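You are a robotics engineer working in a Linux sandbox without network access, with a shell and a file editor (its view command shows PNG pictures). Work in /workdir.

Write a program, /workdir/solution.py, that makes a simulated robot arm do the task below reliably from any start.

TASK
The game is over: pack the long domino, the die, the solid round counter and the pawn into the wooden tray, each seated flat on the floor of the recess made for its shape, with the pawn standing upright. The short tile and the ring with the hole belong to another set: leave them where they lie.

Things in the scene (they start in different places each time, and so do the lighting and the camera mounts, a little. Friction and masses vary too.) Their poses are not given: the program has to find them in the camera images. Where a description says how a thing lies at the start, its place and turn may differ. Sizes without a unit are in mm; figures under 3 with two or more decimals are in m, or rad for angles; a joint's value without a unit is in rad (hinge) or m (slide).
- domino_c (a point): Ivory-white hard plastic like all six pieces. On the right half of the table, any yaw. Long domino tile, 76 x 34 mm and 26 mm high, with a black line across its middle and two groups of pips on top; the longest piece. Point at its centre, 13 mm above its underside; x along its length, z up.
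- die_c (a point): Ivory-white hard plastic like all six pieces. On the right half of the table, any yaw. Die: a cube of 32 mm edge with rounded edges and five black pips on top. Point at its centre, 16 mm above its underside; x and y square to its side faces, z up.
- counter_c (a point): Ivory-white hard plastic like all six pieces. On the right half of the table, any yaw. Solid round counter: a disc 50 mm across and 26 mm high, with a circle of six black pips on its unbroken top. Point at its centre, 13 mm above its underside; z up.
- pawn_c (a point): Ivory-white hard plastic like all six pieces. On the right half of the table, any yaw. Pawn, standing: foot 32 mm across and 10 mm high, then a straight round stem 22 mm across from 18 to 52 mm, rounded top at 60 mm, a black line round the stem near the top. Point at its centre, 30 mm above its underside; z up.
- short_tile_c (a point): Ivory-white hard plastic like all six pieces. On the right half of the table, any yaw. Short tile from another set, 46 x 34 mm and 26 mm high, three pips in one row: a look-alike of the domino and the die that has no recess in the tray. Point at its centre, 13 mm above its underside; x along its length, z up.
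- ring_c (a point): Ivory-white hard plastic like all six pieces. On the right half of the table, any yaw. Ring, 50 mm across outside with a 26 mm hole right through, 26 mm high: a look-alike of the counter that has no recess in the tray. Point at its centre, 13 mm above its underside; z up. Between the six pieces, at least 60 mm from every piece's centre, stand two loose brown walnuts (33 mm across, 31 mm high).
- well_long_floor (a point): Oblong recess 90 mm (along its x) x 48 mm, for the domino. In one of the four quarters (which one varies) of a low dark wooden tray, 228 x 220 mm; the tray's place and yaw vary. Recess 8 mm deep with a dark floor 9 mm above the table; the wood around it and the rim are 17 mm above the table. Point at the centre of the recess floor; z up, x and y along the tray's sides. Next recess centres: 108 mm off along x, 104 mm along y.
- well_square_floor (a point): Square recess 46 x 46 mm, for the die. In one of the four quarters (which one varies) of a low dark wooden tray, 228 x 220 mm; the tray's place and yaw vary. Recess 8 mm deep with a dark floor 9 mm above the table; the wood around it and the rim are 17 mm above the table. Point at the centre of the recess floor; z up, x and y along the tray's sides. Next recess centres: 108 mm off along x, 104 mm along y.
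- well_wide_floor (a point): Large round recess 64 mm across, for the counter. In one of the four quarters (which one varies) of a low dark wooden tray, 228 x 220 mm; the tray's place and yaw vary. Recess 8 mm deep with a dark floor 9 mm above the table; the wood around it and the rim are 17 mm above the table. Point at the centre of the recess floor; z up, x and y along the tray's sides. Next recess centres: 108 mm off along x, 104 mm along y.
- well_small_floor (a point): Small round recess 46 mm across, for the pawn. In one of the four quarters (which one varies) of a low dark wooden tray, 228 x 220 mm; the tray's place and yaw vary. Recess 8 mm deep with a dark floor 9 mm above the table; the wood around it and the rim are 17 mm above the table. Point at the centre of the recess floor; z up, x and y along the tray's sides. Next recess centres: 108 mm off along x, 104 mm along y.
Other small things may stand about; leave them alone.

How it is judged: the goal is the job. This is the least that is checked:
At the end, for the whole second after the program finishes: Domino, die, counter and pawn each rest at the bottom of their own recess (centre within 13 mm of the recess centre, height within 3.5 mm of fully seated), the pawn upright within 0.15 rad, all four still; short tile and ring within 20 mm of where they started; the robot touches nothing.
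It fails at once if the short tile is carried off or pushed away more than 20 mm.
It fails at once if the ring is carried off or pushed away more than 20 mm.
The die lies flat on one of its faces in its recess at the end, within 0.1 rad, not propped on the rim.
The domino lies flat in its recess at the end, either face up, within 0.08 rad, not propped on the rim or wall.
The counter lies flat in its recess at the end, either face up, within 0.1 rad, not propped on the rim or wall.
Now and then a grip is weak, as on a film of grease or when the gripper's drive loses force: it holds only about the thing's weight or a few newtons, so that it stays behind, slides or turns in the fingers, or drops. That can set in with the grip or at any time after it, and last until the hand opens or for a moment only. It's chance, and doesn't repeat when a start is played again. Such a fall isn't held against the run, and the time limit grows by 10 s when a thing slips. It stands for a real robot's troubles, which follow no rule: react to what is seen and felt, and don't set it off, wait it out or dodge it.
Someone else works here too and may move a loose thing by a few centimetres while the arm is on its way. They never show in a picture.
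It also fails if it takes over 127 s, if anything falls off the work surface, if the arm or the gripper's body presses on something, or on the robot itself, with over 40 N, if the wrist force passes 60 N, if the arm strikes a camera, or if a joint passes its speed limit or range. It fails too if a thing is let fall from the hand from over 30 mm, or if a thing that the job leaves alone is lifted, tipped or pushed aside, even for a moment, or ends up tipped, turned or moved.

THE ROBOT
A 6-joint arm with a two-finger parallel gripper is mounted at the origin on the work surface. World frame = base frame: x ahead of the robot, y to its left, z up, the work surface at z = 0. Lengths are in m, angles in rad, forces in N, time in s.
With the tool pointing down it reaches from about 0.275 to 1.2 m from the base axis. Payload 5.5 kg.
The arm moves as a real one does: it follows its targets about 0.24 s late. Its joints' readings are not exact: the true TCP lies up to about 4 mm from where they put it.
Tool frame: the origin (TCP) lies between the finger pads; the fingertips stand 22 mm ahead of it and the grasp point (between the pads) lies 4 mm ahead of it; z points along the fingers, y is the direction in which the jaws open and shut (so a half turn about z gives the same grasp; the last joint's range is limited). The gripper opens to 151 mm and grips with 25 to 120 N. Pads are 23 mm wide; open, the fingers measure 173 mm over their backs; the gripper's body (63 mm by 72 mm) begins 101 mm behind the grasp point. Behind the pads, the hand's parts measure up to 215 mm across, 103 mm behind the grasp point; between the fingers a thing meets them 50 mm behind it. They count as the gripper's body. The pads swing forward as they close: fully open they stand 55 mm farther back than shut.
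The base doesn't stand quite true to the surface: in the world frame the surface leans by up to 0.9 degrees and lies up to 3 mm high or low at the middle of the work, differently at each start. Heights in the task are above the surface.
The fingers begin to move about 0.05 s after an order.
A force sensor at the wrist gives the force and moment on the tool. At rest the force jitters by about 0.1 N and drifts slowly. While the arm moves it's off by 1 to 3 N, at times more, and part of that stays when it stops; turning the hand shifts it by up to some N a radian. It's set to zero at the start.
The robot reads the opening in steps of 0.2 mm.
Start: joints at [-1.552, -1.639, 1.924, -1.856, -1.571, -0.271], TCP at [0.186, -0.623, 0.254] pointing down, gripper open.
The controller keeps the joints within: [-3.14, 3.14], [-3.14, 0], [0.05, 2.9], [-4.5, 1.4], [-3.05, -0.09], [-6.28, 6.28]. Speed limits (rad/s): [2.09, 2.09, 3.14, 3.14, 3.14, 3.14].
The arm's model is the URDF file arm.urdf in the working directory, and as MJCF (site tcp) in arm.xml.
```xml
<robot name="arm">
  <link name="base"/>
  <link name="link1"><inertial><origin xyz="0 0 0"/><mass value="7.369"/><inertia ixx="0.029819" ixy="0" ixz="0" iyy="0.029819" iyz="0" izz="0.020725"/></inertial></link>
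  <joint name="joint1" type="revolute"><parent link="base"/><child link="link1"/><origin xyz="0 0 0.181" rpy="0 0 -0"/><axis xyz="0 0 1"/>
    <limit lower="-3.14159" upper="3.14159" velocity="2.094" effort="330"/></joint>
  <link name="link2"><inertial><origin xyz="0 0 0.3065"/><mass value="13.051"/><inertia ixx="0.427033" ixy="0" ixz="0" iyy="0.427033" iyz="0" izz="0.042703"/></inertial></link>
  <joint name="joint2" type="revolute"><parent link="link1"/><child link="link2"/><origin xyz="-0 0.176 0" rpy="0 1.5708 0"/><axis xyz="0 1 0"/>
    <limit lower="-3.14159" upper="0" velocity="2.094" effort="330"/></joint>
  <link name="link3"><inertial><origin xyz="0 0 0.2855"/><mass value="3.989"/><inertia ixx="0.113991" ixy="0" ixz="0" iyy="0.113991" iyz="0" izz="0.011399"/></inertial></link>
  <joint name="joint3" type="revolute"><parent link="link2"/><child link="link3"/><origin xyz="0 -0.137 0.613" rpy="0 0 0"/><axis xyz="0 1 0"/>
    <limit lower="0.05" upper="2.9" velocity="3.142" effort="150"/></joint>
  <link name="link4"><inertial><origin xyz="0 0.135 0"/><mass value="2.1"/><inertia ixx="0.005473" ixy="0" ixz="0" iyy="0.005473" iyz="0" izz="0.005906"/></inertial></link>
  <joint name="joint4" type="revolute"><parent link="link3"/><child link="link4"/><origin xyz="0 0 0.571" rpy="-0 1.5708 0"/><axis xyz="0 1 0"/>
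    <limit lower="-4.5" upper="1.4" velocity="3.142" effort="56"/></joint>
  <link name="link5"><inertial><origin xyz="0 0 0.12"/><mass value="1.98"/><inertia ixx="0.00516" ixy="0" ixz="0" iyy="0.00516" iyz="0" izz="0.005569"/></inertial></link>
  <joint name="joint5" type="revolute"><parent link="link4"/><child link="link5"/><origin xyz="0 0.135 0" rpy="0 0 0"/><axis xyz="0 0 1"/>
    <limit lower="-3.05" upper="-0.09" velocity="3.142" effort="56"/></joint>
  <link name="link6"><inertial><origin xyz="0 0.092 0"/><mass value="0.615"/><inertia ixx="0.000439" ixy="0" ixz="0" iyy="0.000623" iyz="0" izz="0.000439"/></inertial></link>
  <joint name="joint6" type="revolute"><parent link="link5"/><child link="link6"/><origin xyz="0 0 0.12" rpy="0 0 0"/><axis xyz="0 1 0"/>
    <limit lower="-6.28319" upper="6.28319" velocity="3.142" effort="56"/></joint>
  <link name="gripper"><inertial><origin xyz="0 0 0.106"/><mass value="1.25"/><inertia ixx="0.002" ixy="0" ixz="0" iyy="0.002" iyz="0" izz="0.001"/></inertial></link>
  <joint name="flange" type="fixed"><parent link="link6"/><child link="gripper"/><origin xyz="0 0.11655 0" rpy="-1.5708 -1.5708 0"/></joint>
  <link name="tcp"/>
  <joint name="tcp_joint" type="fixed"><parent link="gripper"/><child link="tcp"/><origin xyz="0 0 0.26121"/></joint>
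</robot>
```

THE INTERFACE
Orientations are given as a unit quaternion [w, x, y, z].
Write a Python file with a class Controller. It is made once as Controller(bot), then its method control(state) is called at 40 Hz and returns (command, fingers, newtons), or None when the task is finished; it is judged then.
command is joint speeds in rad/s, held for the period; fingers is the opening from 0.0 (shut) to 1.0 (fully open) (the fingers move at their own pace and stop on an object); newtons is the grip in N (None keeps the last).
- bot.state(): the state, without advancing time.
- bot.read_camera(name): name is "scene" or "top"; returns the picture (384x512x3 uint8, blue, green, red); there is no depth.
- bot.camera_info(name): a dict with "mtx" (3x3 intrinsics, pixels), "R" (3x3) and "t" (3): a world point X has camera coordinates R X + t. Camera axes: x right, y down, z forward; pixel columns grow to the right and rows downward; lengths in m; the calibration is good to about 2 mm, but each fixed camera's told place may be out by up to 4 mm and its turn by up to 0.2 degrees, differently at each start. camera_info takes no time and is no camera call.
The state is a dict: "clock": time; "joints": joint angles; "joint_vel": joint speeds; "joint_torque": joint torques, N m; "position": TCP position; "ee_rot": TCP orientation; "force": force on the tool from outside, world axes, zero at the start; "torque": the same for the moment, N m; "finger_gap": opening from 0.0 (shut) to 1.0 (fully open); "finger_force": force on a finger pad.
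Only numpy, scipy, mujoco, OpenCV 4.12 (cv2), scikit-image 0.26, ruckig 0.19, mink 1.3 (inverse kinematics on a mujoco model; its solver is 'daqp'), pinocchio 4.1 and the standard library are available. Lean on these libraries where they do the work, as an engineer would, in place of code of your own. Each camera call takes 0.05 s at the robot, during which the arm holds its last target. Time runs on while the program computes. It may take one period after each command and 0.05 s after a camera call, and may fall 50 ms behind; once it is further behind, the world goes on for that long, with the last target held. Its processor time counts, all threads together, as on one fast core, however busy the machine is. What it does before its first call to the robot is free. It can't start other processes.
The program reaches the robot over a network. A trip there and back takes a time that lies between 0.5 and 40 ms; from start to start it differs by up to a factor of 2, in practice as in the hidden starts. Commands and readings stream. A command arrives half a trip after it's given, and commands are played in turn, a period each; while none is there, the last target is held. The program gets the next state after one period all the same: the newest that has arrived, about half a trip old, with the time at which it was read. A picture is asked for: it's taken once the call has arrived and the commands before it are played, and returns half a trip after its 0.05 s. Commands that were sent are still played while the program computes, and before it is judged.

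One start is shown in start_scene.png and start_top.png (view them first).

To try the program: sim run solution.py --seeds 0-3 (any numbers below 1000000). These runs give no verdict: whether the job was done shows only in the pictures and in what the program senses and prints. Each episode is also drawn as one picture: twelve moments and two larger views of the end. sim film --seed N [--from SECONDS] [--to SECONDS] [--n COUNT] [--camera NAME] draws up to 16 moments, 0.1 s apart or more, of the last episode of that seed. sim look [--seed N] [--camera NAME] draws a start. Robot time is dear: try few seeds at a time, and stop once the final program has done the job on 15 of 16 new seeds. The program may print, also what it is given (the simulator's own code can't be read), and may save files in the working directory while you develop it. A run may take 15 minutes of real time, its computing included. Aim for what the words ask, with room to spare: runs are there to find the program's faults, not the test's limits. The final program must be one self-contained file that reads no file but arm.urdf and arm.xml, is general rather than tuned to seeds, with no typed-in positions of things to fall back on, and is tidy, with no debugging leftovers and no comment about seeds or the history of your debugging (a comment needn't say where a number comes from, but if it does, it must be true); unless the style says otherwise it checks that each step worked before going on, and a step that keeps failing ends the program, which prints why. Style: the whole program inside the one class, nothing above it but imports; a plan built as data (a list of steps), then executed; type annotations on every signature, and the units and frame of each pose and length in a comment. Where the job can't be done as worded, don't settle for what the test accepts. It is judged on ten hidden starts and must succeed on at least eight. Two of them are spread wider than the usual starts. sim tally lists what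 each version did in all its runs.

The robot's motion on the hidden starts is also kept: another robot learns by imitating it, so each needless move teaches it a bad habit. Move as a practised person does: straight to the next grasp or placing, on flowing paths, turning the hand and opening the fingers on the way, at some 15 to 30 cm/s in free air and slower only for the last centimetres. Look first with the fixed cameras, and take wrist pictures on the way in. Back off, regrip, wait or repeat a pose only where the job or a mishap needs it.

View /workdir/start_scene.png

View /workdir/start_top.png

```bash
cd /workdir; ls -la; cat arm.xml; sim --help; sim run --help; sim look --help; nproc; python -V
```

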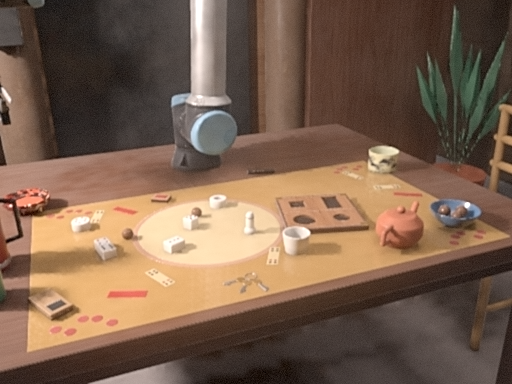

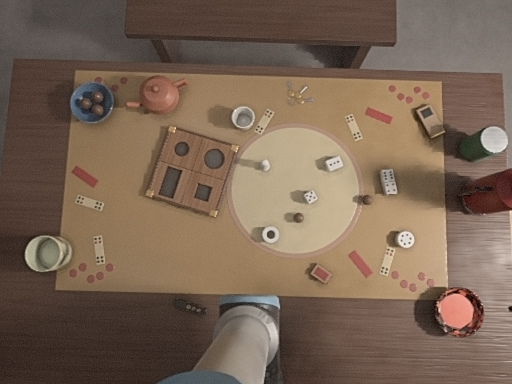

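```text
total 588
drwxr-xr-x  3 agent agent   4096 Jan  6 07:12 .
drwxr-xr-x 23 root  root    4096 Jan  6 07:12 ..
-rw-r--r--  1 agent agent   2863 Jan  1  1970 arm.urdf
-rw-r--r--  1 agent agent   1917 Jan  1  1970 arm.xml
drwxr-xr-x  2 agent agent   4096 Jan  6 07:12 pics
-rw-r--r--  1 agent agent 292365 Jan  1  1970 start_scene.png
-rw-r--r--  1 agent agent 283372 Jan  1  1970 start_top.png
<mujoco model="arm">
  <compiler angle="radian" eulerseq="XYZ"/>
  <worldbody>
    <body name="link1" pos="0 0 0.181" euler="0 0 -0">
      <joint name="joint1" axis="0 0 1" range="-3.14159 3.14159" armature="7.42"/>
      <inertial pos="0 0 0" mass="7.369" fullinertia="0.029819 0.029819 0.020725 0 0 0"/>
      <body name="link2" pos="-0 0.176 0" euler="0 1.5708 0">
        <joint name="joint2" axis="0 1 0" range="-3.14159 0" armature="7.43"/>
        <inertial pos="0 0 0.3065" mass="13.051" fullinertia="0.427033 0.427033 0.042703 0 0 0"/>
        <body name="link3" pos="0 -0.137 0.613" euler="0 0 0">
          <joint name="joint3" axis="0 1 0" range="0.05 2.9" armature="2.79"/>
          <inertial pos="0 0 0.2855" mass="3.989" fullinertia="0.113991 0.113991 0.011399 0 0 0"/>
          <body name="link4" pos="0 0 0.571" euler="-0 1.5708 0">
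            <joint name="joint4" axis="0 1 0" range="-4.5 1.4" armature="0.85"/>
            <inertial pos="0 0.135 0" mass="2.1" fullinertia="0.005473 0.005473 0.005906 0 0 0"/>
            <body name="link5" pos="0 0.135 0" euler="0 0 0">
              <joint name="joint5" axis="0 0 1" range="-3.05 -0.09" armature="0.842"/>
              <inertial pos="0 0 0.12" mass="1.98" fullinertia="0.00516 0.00516 0.005569 0 0 0"/>
              <body name="link6" pos="0 0 0.12" euler="0 0 0">
                <joint name="joint6" axis="0 1 0" range="-6.28319 6.28319" armature="0.833"/>
                <inertial pos="0 0.092 0" mass="0.615" fullinertia="0.000439 0.000623 0.000439 0 0 0"/>
                <body name="gripper" pos="0 0.11655 0" euler="-1.5708 -1.5708 0">
                  <inertial pos="0 0 0.106" mass="1.25" diaginertia="0.002 0.002 0.001"/>
                  <site name="tcp" pos="0 0 0.26121"/>
                </body>
              </body>
            </body>
          </body>
        </body>
      </body>
    </body>
  </worldbody>
</mujoco>usage: sim [-h] {run,look,film,tally} ...

positional arguments:
  {run,look,film,tally}

options:
  -h, --help            show this help message and exit
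usage: sim run [-h] [--seeds SEEDS] [--film] program

positional arguments:
  program

options:
  -h, --help     show this help message and exit
  --seeds SEEDS
  --film
usage: sim look [-h] [--seed SEED] [--camera CAMERA]

options:
  -h, --help       show this help message and exit
  --seed SEED
  --camera CAMERA
4
Python 3.13.15
```

```bash
cd /workdir; sim film --help; sim tally; for s in 0 1; do sim look --seed $s; done; sim look --seed 2 --camera top; ls -la pics
```

```text
usage: sim film [-h] [--seed SEED] [--from START] [--to STOP] [--n N]
                [--camera CAMERA]

options:
  -h, --help       show this help message and exit
  --seed SEED
  --from START
  --to STOP
  --n N
  --camera CAMERA
no runs yet
picture: /workdir/pics/look_1.png
picture: /workdir/pics/look_2.png
picture: /workdir/pics/look_3.png
total 880
drwxr-xr-x 2 agent agent   4096 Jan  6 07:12 .
drwxr-xr-x 3 agent agent   4096 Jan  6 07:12 ..
-rw-r--r-- 1 agent agent 293183 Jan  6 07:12 look_1.png
-rw-r--r-- 1 agent agent 303539 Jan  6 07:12 look_2.png
-rw-r--r-- 1 agent agent 287362 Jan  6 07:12 look_3.png
```

```bash
cd /workdir; python -c "
import cv2
for i in (1,2,3): print(cv2.imread(f'pics/look_{i}.png').shape)"
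```

View /workdir/pics/look_1.png

View /workdir/pics/look_3.png

```text
(384, 512, 3)
(384, 512, 3)
(384, 512, 3)
```

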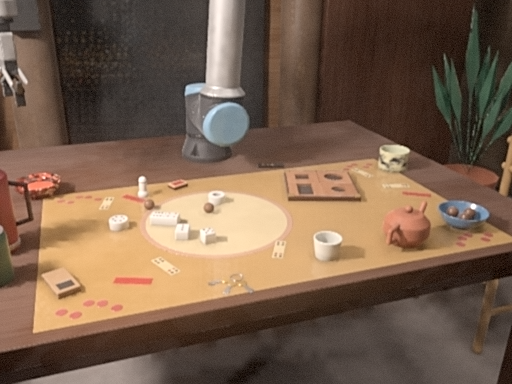

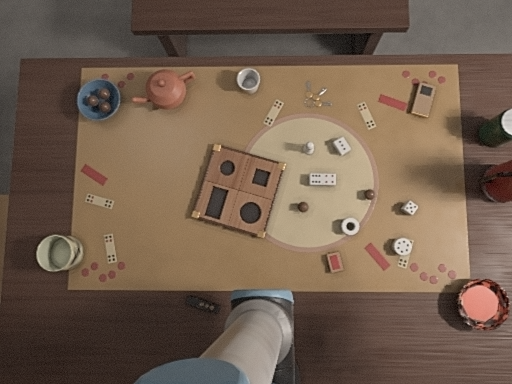

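```bash
cd /workdir; mkdir -p data; cat > probe.py <<'E'
import numpy as np, time, pickle, os
class Controller:
    def __init__(s, bot):
        s.bot=bot
        d={'state':bot.state()}
        for n in ('top','scene'):
            d[n+'_info']=bot.camera_info(n)
            d[n]=[bot.read_camera(n) for _ in range(3)]
        d['state2']=bot.state()
        k=len(os.listdir('/workdir/data'))
        pickle.dump(d,open(f'/workdir/data/p{time.time():.3f}.pkl','wb'))
        print({k:v for k,v in d.items() if k not in('top','scene')})
    def control(s,st): return None
E
time sim run probe.py --seeds 0-1; ls data pics
```

```text
seed 0: ran (1.61 s)
  peaks (forces smoothed over 0.04 s; joint_speed as a share of its limit): {'wrist_N': 0.04, 'joint_speed': 0.0}
  printed:
    {'state': {'clock': 0.0, 'joints': array([-1.5520011 , -1.63870037,  1.92420202, -1.85629976, -1.57080128,
           -0.27100303]), 'joint_vel': array([ 0.00153022, -0.00104446, -0.00313194, -0.0011366 , -0.00248522,
           -0.00020096]), 'joint_torque': array([-2.55694986e-01, -3.98926554e+01, -4.72590745e+01, -4.54690117e+00,
           -1.65342636e-02,  6.00781559e-03]), 'position': array([ 0.18573803, -0.62291291,  0.25400972]), 'ee_rot': array([ 2.22128859e-06,  8.01797635e-01, -5.97595644e-01, -1.41326022e-06]), 'force': array([0., 0., 0.]), 'torque': array([-7.38730678e-05, -1.03941766e-03,  6.28754555e-04]), 'finger_force': 0.0, 'finger_gap': 1.0000596816976128}, 'top_info': {'mtx': array([[402.26645027,   0.        , 263.21514023],
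           [  0.        , 402.26645027, 196.34917462],
           [  0.        ,   0.        ,   1.        ]]), 'R': array([[ 0.01244759, -0.99988858, -0.0082394 ],
           [-0.99188216, -0.01130423, -0.12665698],
           [ 0.12654972,  0.00974909, -0.99191236]]), 't': array([-0.02413524,  0.51904353,  1.14704777])}, 'scene_info': {'mtx': array([[502.05093129,   0.        , 244.60447275],
           [  0.        , 502.05093129, 193.89865746],
           [  0.        ,   0.        ,   1.        ]]), 'R': array([[ 0.32210107,  0.94660322,  0.01390144],
           [ 0.36865838, -0.11189157, -0.92280619],
           [-0.87197586,  0.30236174, -0.38501361]]), 't': array([-0.14349906, -0.14335085,  1.92106415])}, 'state2': {'clock': 0.3083, 'joints': array([-1.55199996, -1.63869732,  1.92420044, -1.85630043, -1.57080181,
           -0.27100042]), 'joint_vel': array([-1.64802962e-03,  1.27054308e-03,  7.51021904e-05, -2.18048385e-03,
            7.36286545e-04, -1.16789790e-03]), 'joint_torque': array([-2.81743137e-01, -3.99156629e+01, -4.72778764e+01, -4.52327864e+00,
           -1.72506835e-02, -2.19859826e-03]), 'position': array([ 0.18573857, -0.62291403,  0.25400895]), 'ee_rot': array([ 2.06924729e-06,  8.01797197e-01, -5.97596230e-01, -1.86539071e-06]), 'force': array([ 0.04401093, -0.08568772, -0.07060806]), 'torque': array([ 0.00163969,  0.00821008, -0.01400877]), 'finger_force': 0.0, 'finger_gap': 1.0000596816976128}}
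seed 1: ran (1.61 s)
  peaks (forces smoothed over 0.04 s; joint_speed as a share of its limit): {'wrist_N': 0.04, 'joint_speed': 0.0}
  printed:
    {'state': {'clock': 0.0, 'joints': array([-1.55199979, -1.63869914,  1.92420009, -1.85630104, -1.57080086,
           -0.27099919]), 'joint_vel': array([-4.88842991e-04,  6.69102716e-04, -2.88821385e-03, -2.08935296e-05,
            3.58743683e-03,  2.69737352e-03]), 'joint_torque': array([ 5.53984360e-01, -4.06499944e+01, -4.71086097e+01, -4.51669444e+00,
            3.84779851e-02,  1.37027658e-02]), 'position': array([ 0.18573904, -0.62291428,  0.2540104 ]), 'ee_rot': array([ 2.87552876e-06,  8.01796879e-01, -5.97596657e-01, -6.37392907e-07]), 'force': array([0., 0., 0.]), 'torque': array([0.01204744, 0.00803116, 0.00453961]), 'finger_force': 0.0, 'finger_gap': 1.0000596816976128}, 'top_info': {'mtx': array([[402.26645027,   0.        , 263.21514023],
           [  0.        , 402.26645027, 196.34917462],
           [  0.        ,   0.        ,   1.        ]]), 'R': array([[ 0.01450318, -0.99950369,  0.02796481],
           [-0.99285327, -0.01770874, -0.11802031],
           [ 0.11845696, -0.02605329, -0.99261734]]), 't': array([-0.03726864,  0.52341481,  1.13128725])}, 'scene_info': {'mtx': array([[502.05093129,   0.        , 244.60447275],
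           [  0.        , 502.05093129, 193.89865746],
           [  0.        ,   0.        ,   1.        ]]), 'R': array([[ 0.32562622,  0.94519944, -0.02378211],
           [ 0.36740699, -0.14966986, -0.91793847],
           [-0.87119439,  0.29016711, -0.39600931]]), 't': array([-0.14902151, -0.16477924,  1.9005765 ])}, 'state2': {'clock': 0.3083, 'joints': array([-1.55200123, -1.63870199,  1.92419898, -1.85629953, -1.57080122,
           -0.27100287]), 'joint_vel': array([ 0.00027536,  0.00154389,  0.00116763, -0.00443886, -0.00016161,
            0.00281938]), 'joint_torque': array([ 5.41636670e-01, -4.06903507e+01, -4.71334650e+01, -4.52347790e+00,
           -6.77451221e-03, -9.53928463e-03]), 'position': array([ 0.185738  , -0.62291437,  0.25401274]), 'ee_rot': array([ 3.95270531e-06,  8.01797549e-01, -5.97595758e-01, -3.09694259e-08]), 'force': array([ 0.02453083,  0.11964568, -0.0304456 ]), 'torque': array([ 0.02280299, -0.00712342, -0.00909085]), 'finger_force': 0.0, 'finger_gap': 1.0000596816976128}}
2 run
data:
p1799219583.232.pkl
p1799219583.253.pkl

pics:
look_1.png
look_2.png
look_3.png

real	0m2.944s
user	0m0.025s
sys	0m0.005s
```

```bash
cd /workdir; sed -i '/print(/d' probe.py; sim run probe.py --seeds 2-23 | tail -3; ls data | wc -l
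cat > v.py <<'E'
import pickle,glob,cv2,numpy as np
D=[pickle.load(open(f,'rb')) for f in sorted(glob.glob('data/p*.pkl'))]
def ortho(d,cam,z=0.02,res=0.001,x=(0.2,0.95),y=(-0.6,0.5)):
    I=d[cam+'_info'];img=np.mean(d[cam],0).astype(np.float32)
    X,Y=np.meshgrid(np.arange(x[1],x[0],-res),np.arange(y[1],y[0],-res),indexing='ij')
    P=np.stack([X,Y,np.full_like(X,z)],-1)@I['R'].T+I['t'];p=P@I['mtx'].T
    return cv2.remap(img,(p[...,0]/p[...,2]).astype('f4'),(p[...,1]/p[...,2]).astype('f4'),cv2.INTER_CUBIC).clip(0,255).astype('u1')
if __name__=='__main__':
    for k in (0,1):
        ims=[np.mean(d['top'],0).astype('u1') for d in D[k*12:k*12+12]]
        cv2.imwrite(f'pics/m{k}.png',np.vstack([np.hstack(ims[i*4:i*4+4]) for i in range(3)]))
    cv2.imwrite('pics/o.png',ortho(D[0],'top',res=0.0007))
    for d in D[:6]:
      for c in('top','scene'):
        I=d[c+'_info'];print(-I['R'].T@I['t'], np.std(np.array(d[c],float),0,ddof=1).mean())
E
python v.py
```

View /workdir/pics/m0.png

View /workdir/pics/m1.png

View /workdir/pics/o.png

```text
seed 23: ran (1.61 s)
  peaks (forces smoothed over 0.04 s; joint_speed as a share of its limit): {'wrist_N': 0.06, 'joint_speed': 0.0}
22 run
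24
[ 0.36997187 -0.02944783  1.20331248] 2.4283300101027185
[ 1.77419026 -0.46105939  0.60934563] 2.434625618456364
[0.38620577 0.00149262 1.18575113] 2.1191897810403098
[ 1.76483794 -0.43529224  0.59784475] 2.63178139348565
[ 0.36442511 -0.03949118  1.18197172] 2.3045245593805683
[ 1.74558855 -0.43763842  0.60549594] 2.4150214299307673
[ 0.37463225 -0.03544007  1.21490249] 2.1691632890441412
[ 1.78541492 -0.44382468  0.60139426] 2.6277600508630283
[ 0.3984449  -0.02516049  1.21294594] 2.1983126653905294
[ 1.79252649 -0.43915179  0.59325323] 2.496536307572116
[ 0.37861552 -0.03606563  1.21212791] 2.1797387609572767
[ 1.7543989  -0.43464246  0.62209934] 2.5982684862248573
```

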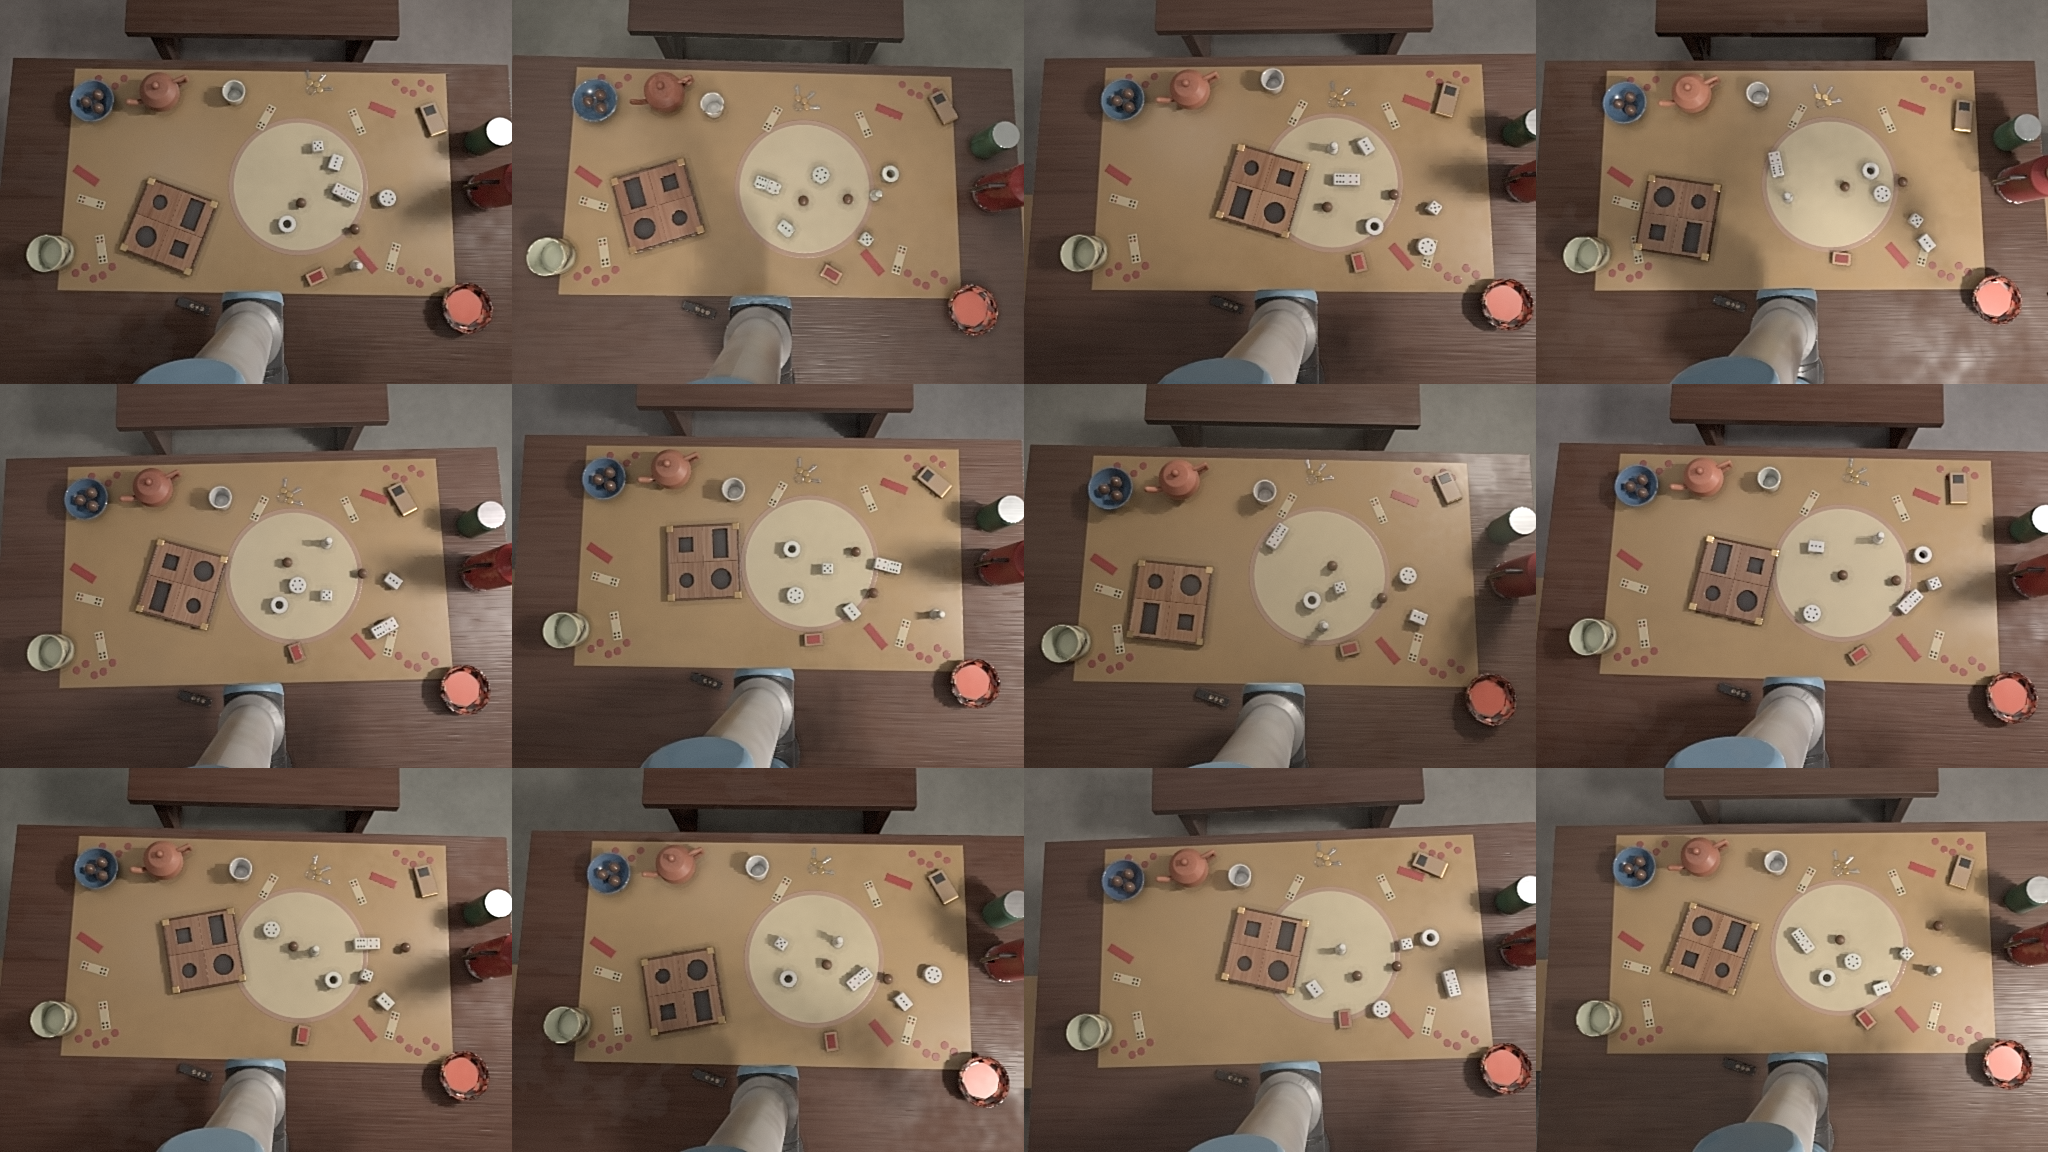

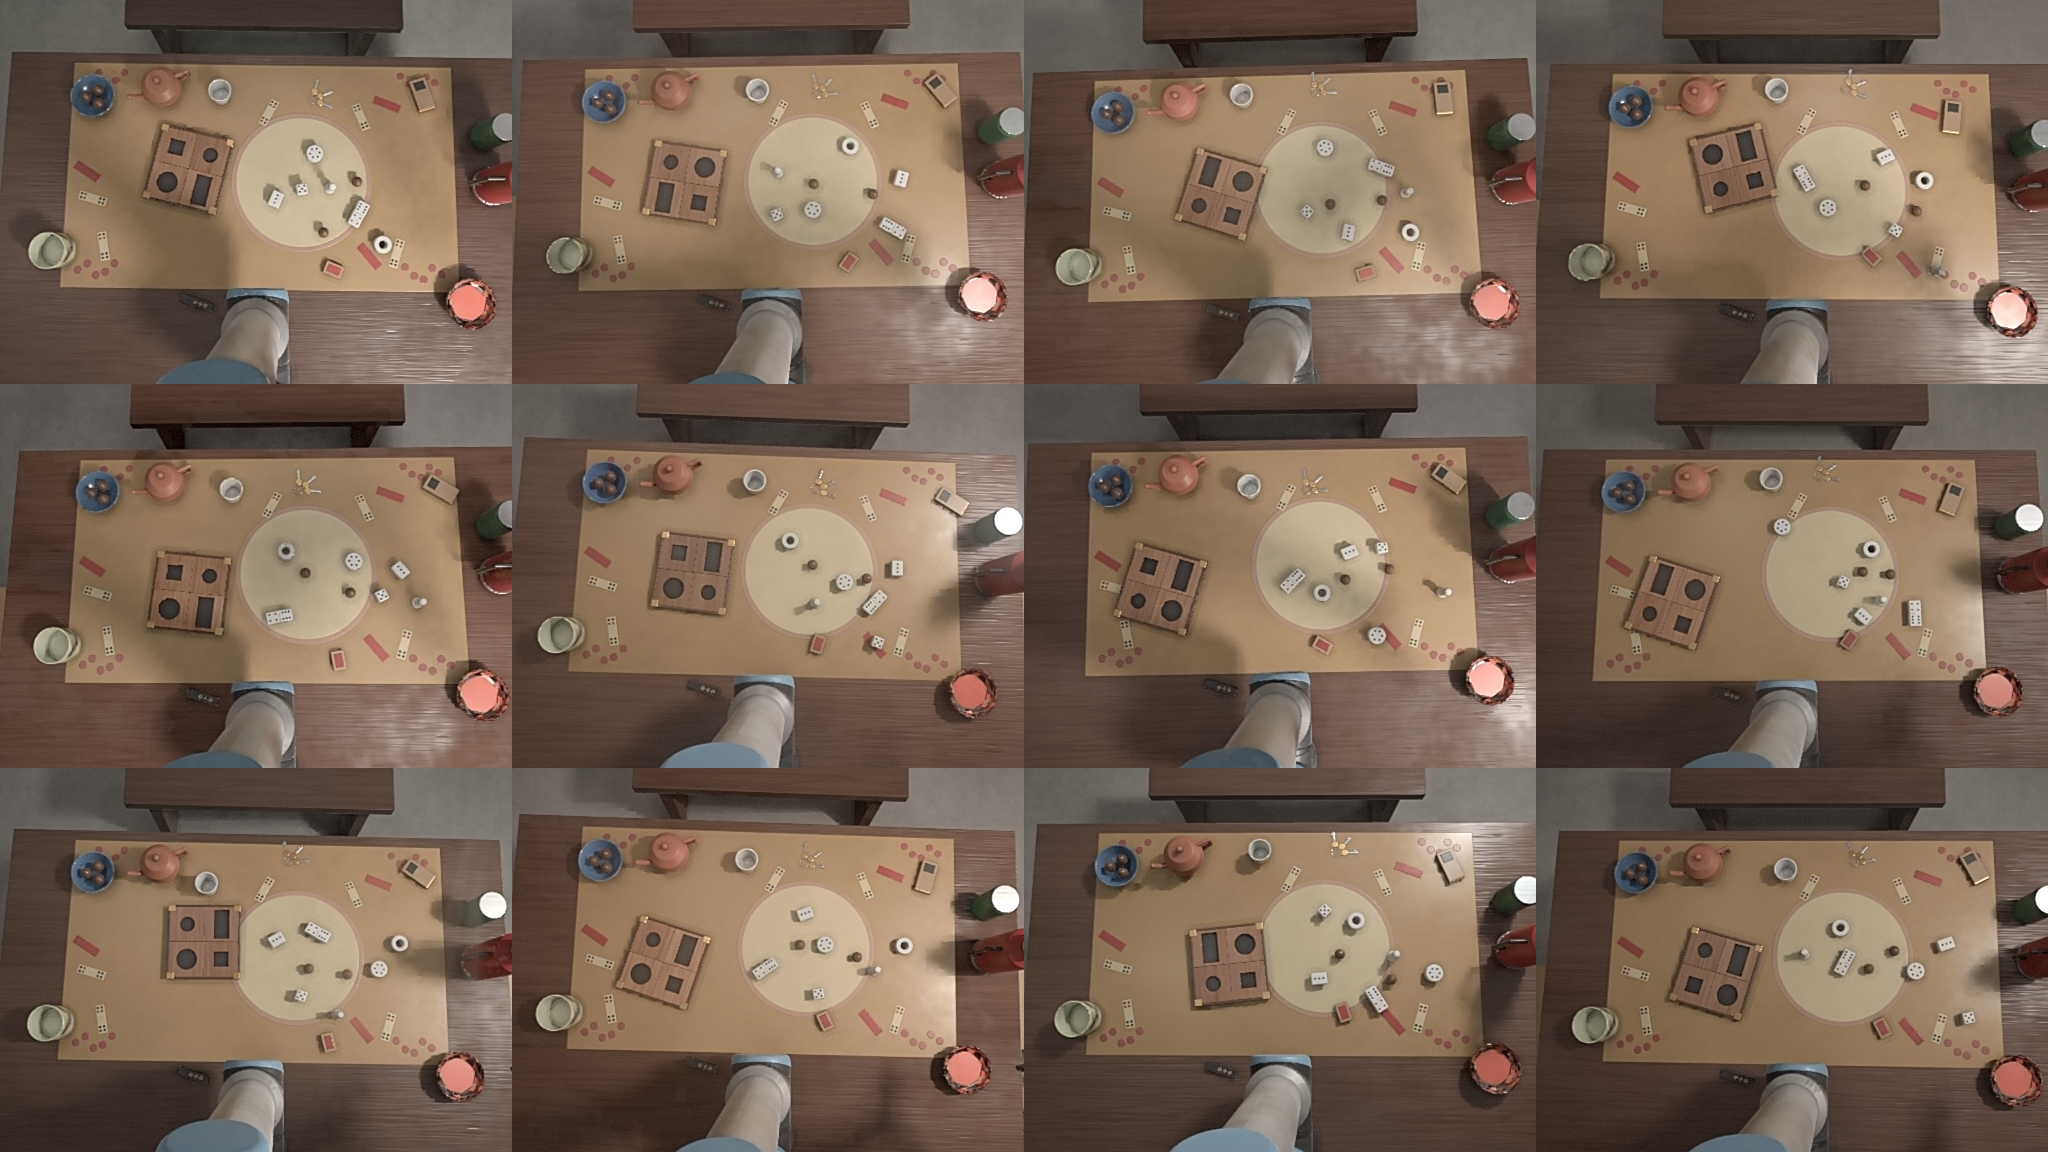

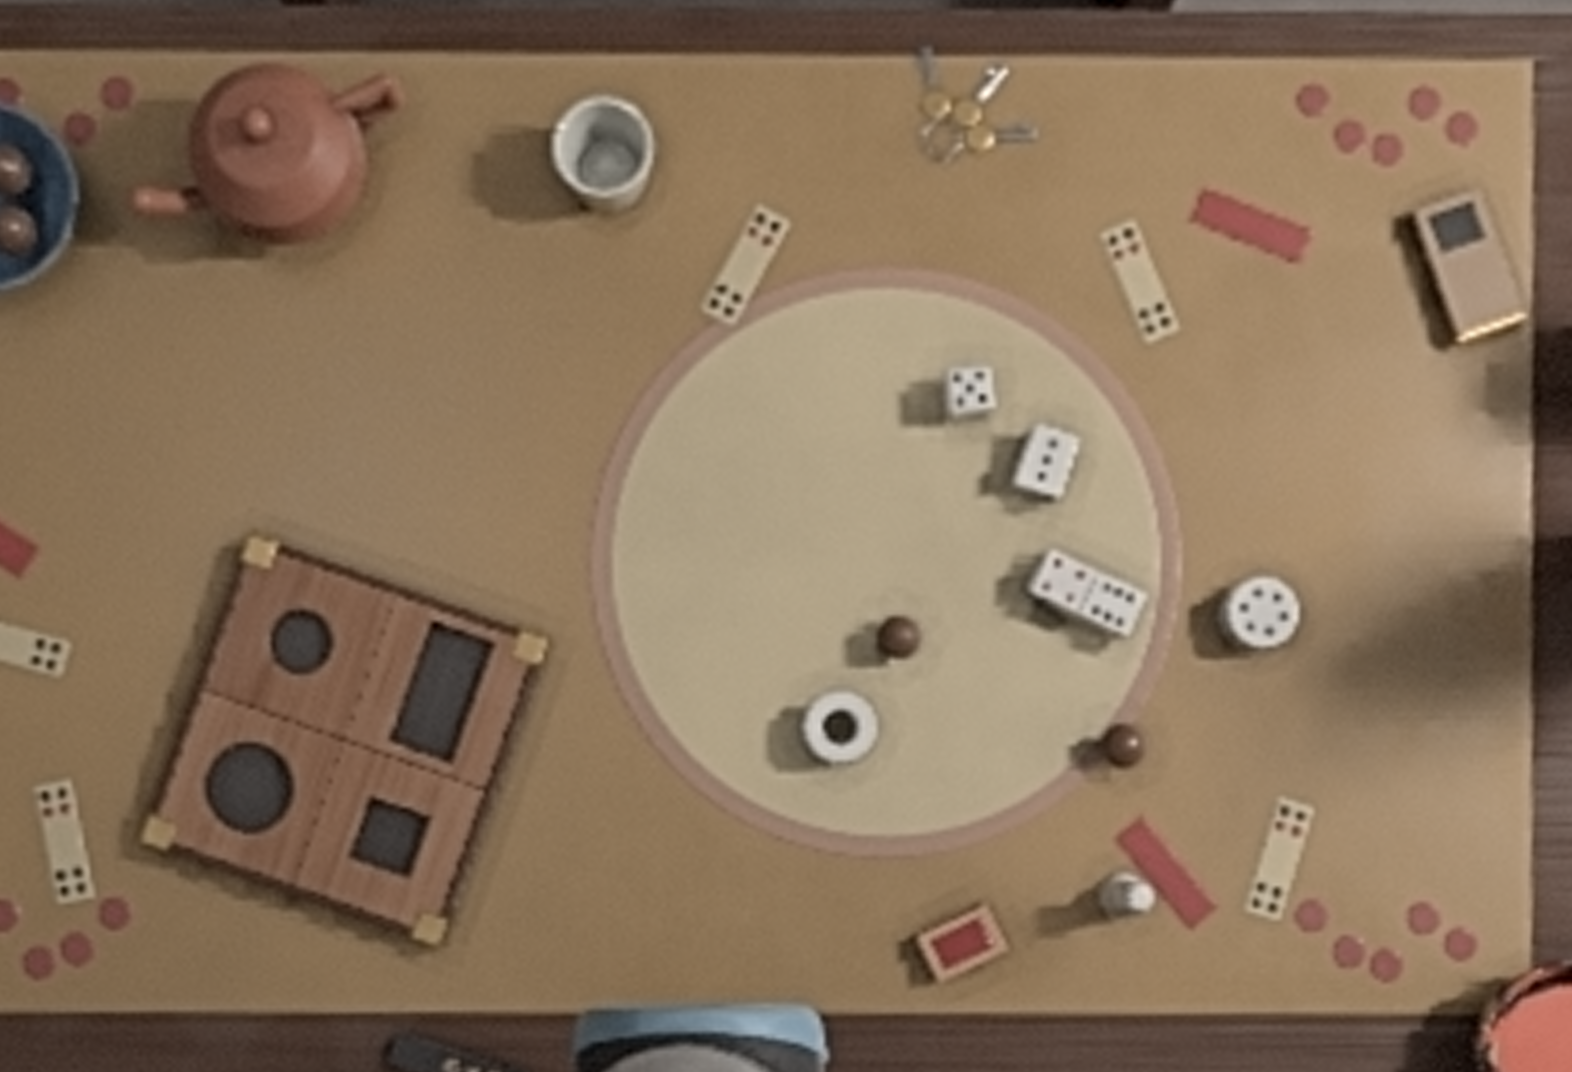

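```bash
cd /workdir; cat > exp1.py <<'E'
import numpy as np, pickle, mujoco
from scipy.spatial.transform import Rotation as Ro
class Controller:
    def __init__(s, bot):
        s.bot=bot; s.m=mujoco.MjModel.from_xml_path('arm.xml'); s.d=mujoco.MjData(s.m)
        s.st=bot.state(); s.q=s.st['joints'].copy(); s.g=1.0; s.N=40; s.log=[]; s.pics=[]
        s.p=s.st['position'].copy(); R=Ro.from_quat(s.st['ee_rot'],scalar_first=True).as_matrix()
        s.yaw=np.arctan2(R[1,0],R[0,0]); print(s.yaw); s.gen=s.run()
    def ik(s):
        c,n=np.cos(s.yaw),np.sin(s.yaw); R=np.array([[c,n,0],[n,-c,0],[0,0,-1]])
        q=s.q.copy()
        for _ in range(3):
            s.d.qpos[:]=q; mujoco.mj_kinematics(s.m,s.d); mujoco.mj_comPos(s.m,s.d)
            J=np.zeros((6,6)); mujoco.mj_jacSite(s.m,s.d,J[:3],J[3:],0)
            e=np.r_[s.p-s.d.site_xpos[0],Ro.from_matrix(R@s.d.site_xmat[0].reshape(3,3).T).as_rotvec()]
            q+=np.linalg.solve(J,e)
        return q
    def go(s,p,yaw=None,T=None,pic=False):
        a=s.p.copy();y0=s.yaw;yaw=y0 if yaw is None else yaw;p=np.array(p)
        T=T or max(0.7,np.linalg.norm(p-a)/0.18,abs(yaw-y0)/0.8);n=int(T*40)
        for i in range(1,n+1):
            u=i/n;u=u**3*(10-15*u+6*u*u);s.p=a+u*(p-a);s.yaw=y0+u*(yaw-y0)
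            if pic and i==n//2: s.pic('mid')
            yield
    def wait(s,T):
        for _ in range(int(T*40)): yield
    def pic(s,n):
        s.pics.append(dict(name=n,st=s.bot.state(),top=s.bot.read_camera('top'),scene=s.bot.read_camera('scene'),st2=s.bot.state()))
    def touch(s,v=0.01):
        f0=s.st['force'][2]
        while s.st['force'][2]-f0<3 and s.p[2]>-0.03:
            s.p[2]-=v/40; yield
        print('touch gap',s.st['finger_gap']*151,'z',s.st['position'][2],s.st['clock'])
    def run(s):
        s.pic('start'); s.g=72/151
        yield from s.go([0.40,-0.40,0.22],-0.6)
        yield from s.go([0.5216,-0.3827,0.10],-1.2); yield from s.wait(.5); s.pic('pre')
        yield from s.go([0.5216,-0.3827,0.033]); yield from s.wait(.5); s.pic('at')
        s.g=0; yield from s.wait(1.2); s.pic('grip')
        yield from s.go([0.5216,-0.3827,0.10]); yield from s.wait(.5); s.pic('lift')
        yield from s.go([0.399,0.326,0.10],-0.3,pic=True); yield from s.wait(.5); s.pic('over')
        yield from s.go([0.399,0.326,0.06]); yield from s.wait(.5); s.pic('low')
        yield from s.touch(); s.g=70/151; yield from s.wait(1); s.pic('rel')
        yield from s.go([0.399,0.326,0.10]); yield from s.go([0.58,-0.04,0.06],0.); 
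        for g,z in ((0,.04),(34,.035),(55,.03),(80,.022),(110,.012)):
            s.g=g/151; yield from s.wait(.8); yield from s.go([0.58,-0.04,z]);yield from s.wait(.4); yield from s.touch()
            yield from s.go([0.58,-0.04,.045]); yield from s.wait(.3); s.pic(f'g{g}')
    def control(s,st):
        s.st=st
        try: next(s.gen)
        except StopIteration:
            pickle.dump(dict(log=s.log,pics=s.pics,info={n:s.bot.camera_info(n) for n in('top','scene')}),open('data/e1.pkl','wb')); return None
        q=s.ik(); v=(q-s.q)*40; s.q=q; s.log.append((st,s.p.copy(),q,s.g))
        return v,s.g,s.N
E
sim run exp1.py --seeds 0; ls pics
```

```text
seed 0: stopped at 22.40 s: the force at the wrist passed 60 N (22.4 s)
  peaks (forces smoothed over 0.04 s; joint_speed as a share of its limit): {'wrist_N': 60.84, 'joint_speed': 0.43}
  printed:
    -1.28099807682684
    touch gap 47.624078249336876 z 0.048246430912685725 14.6667
    touch gap 0.0 z 0.026564901674319095 22.225
seed 0 drawn, picture: /workdir/pics/film_25_0.png
1 run
film_25_0.png
look_1.png
look_2.png
look_3.png
m0.png
m1.png
o.png
```

View /workdir/pics/film_25_0.png

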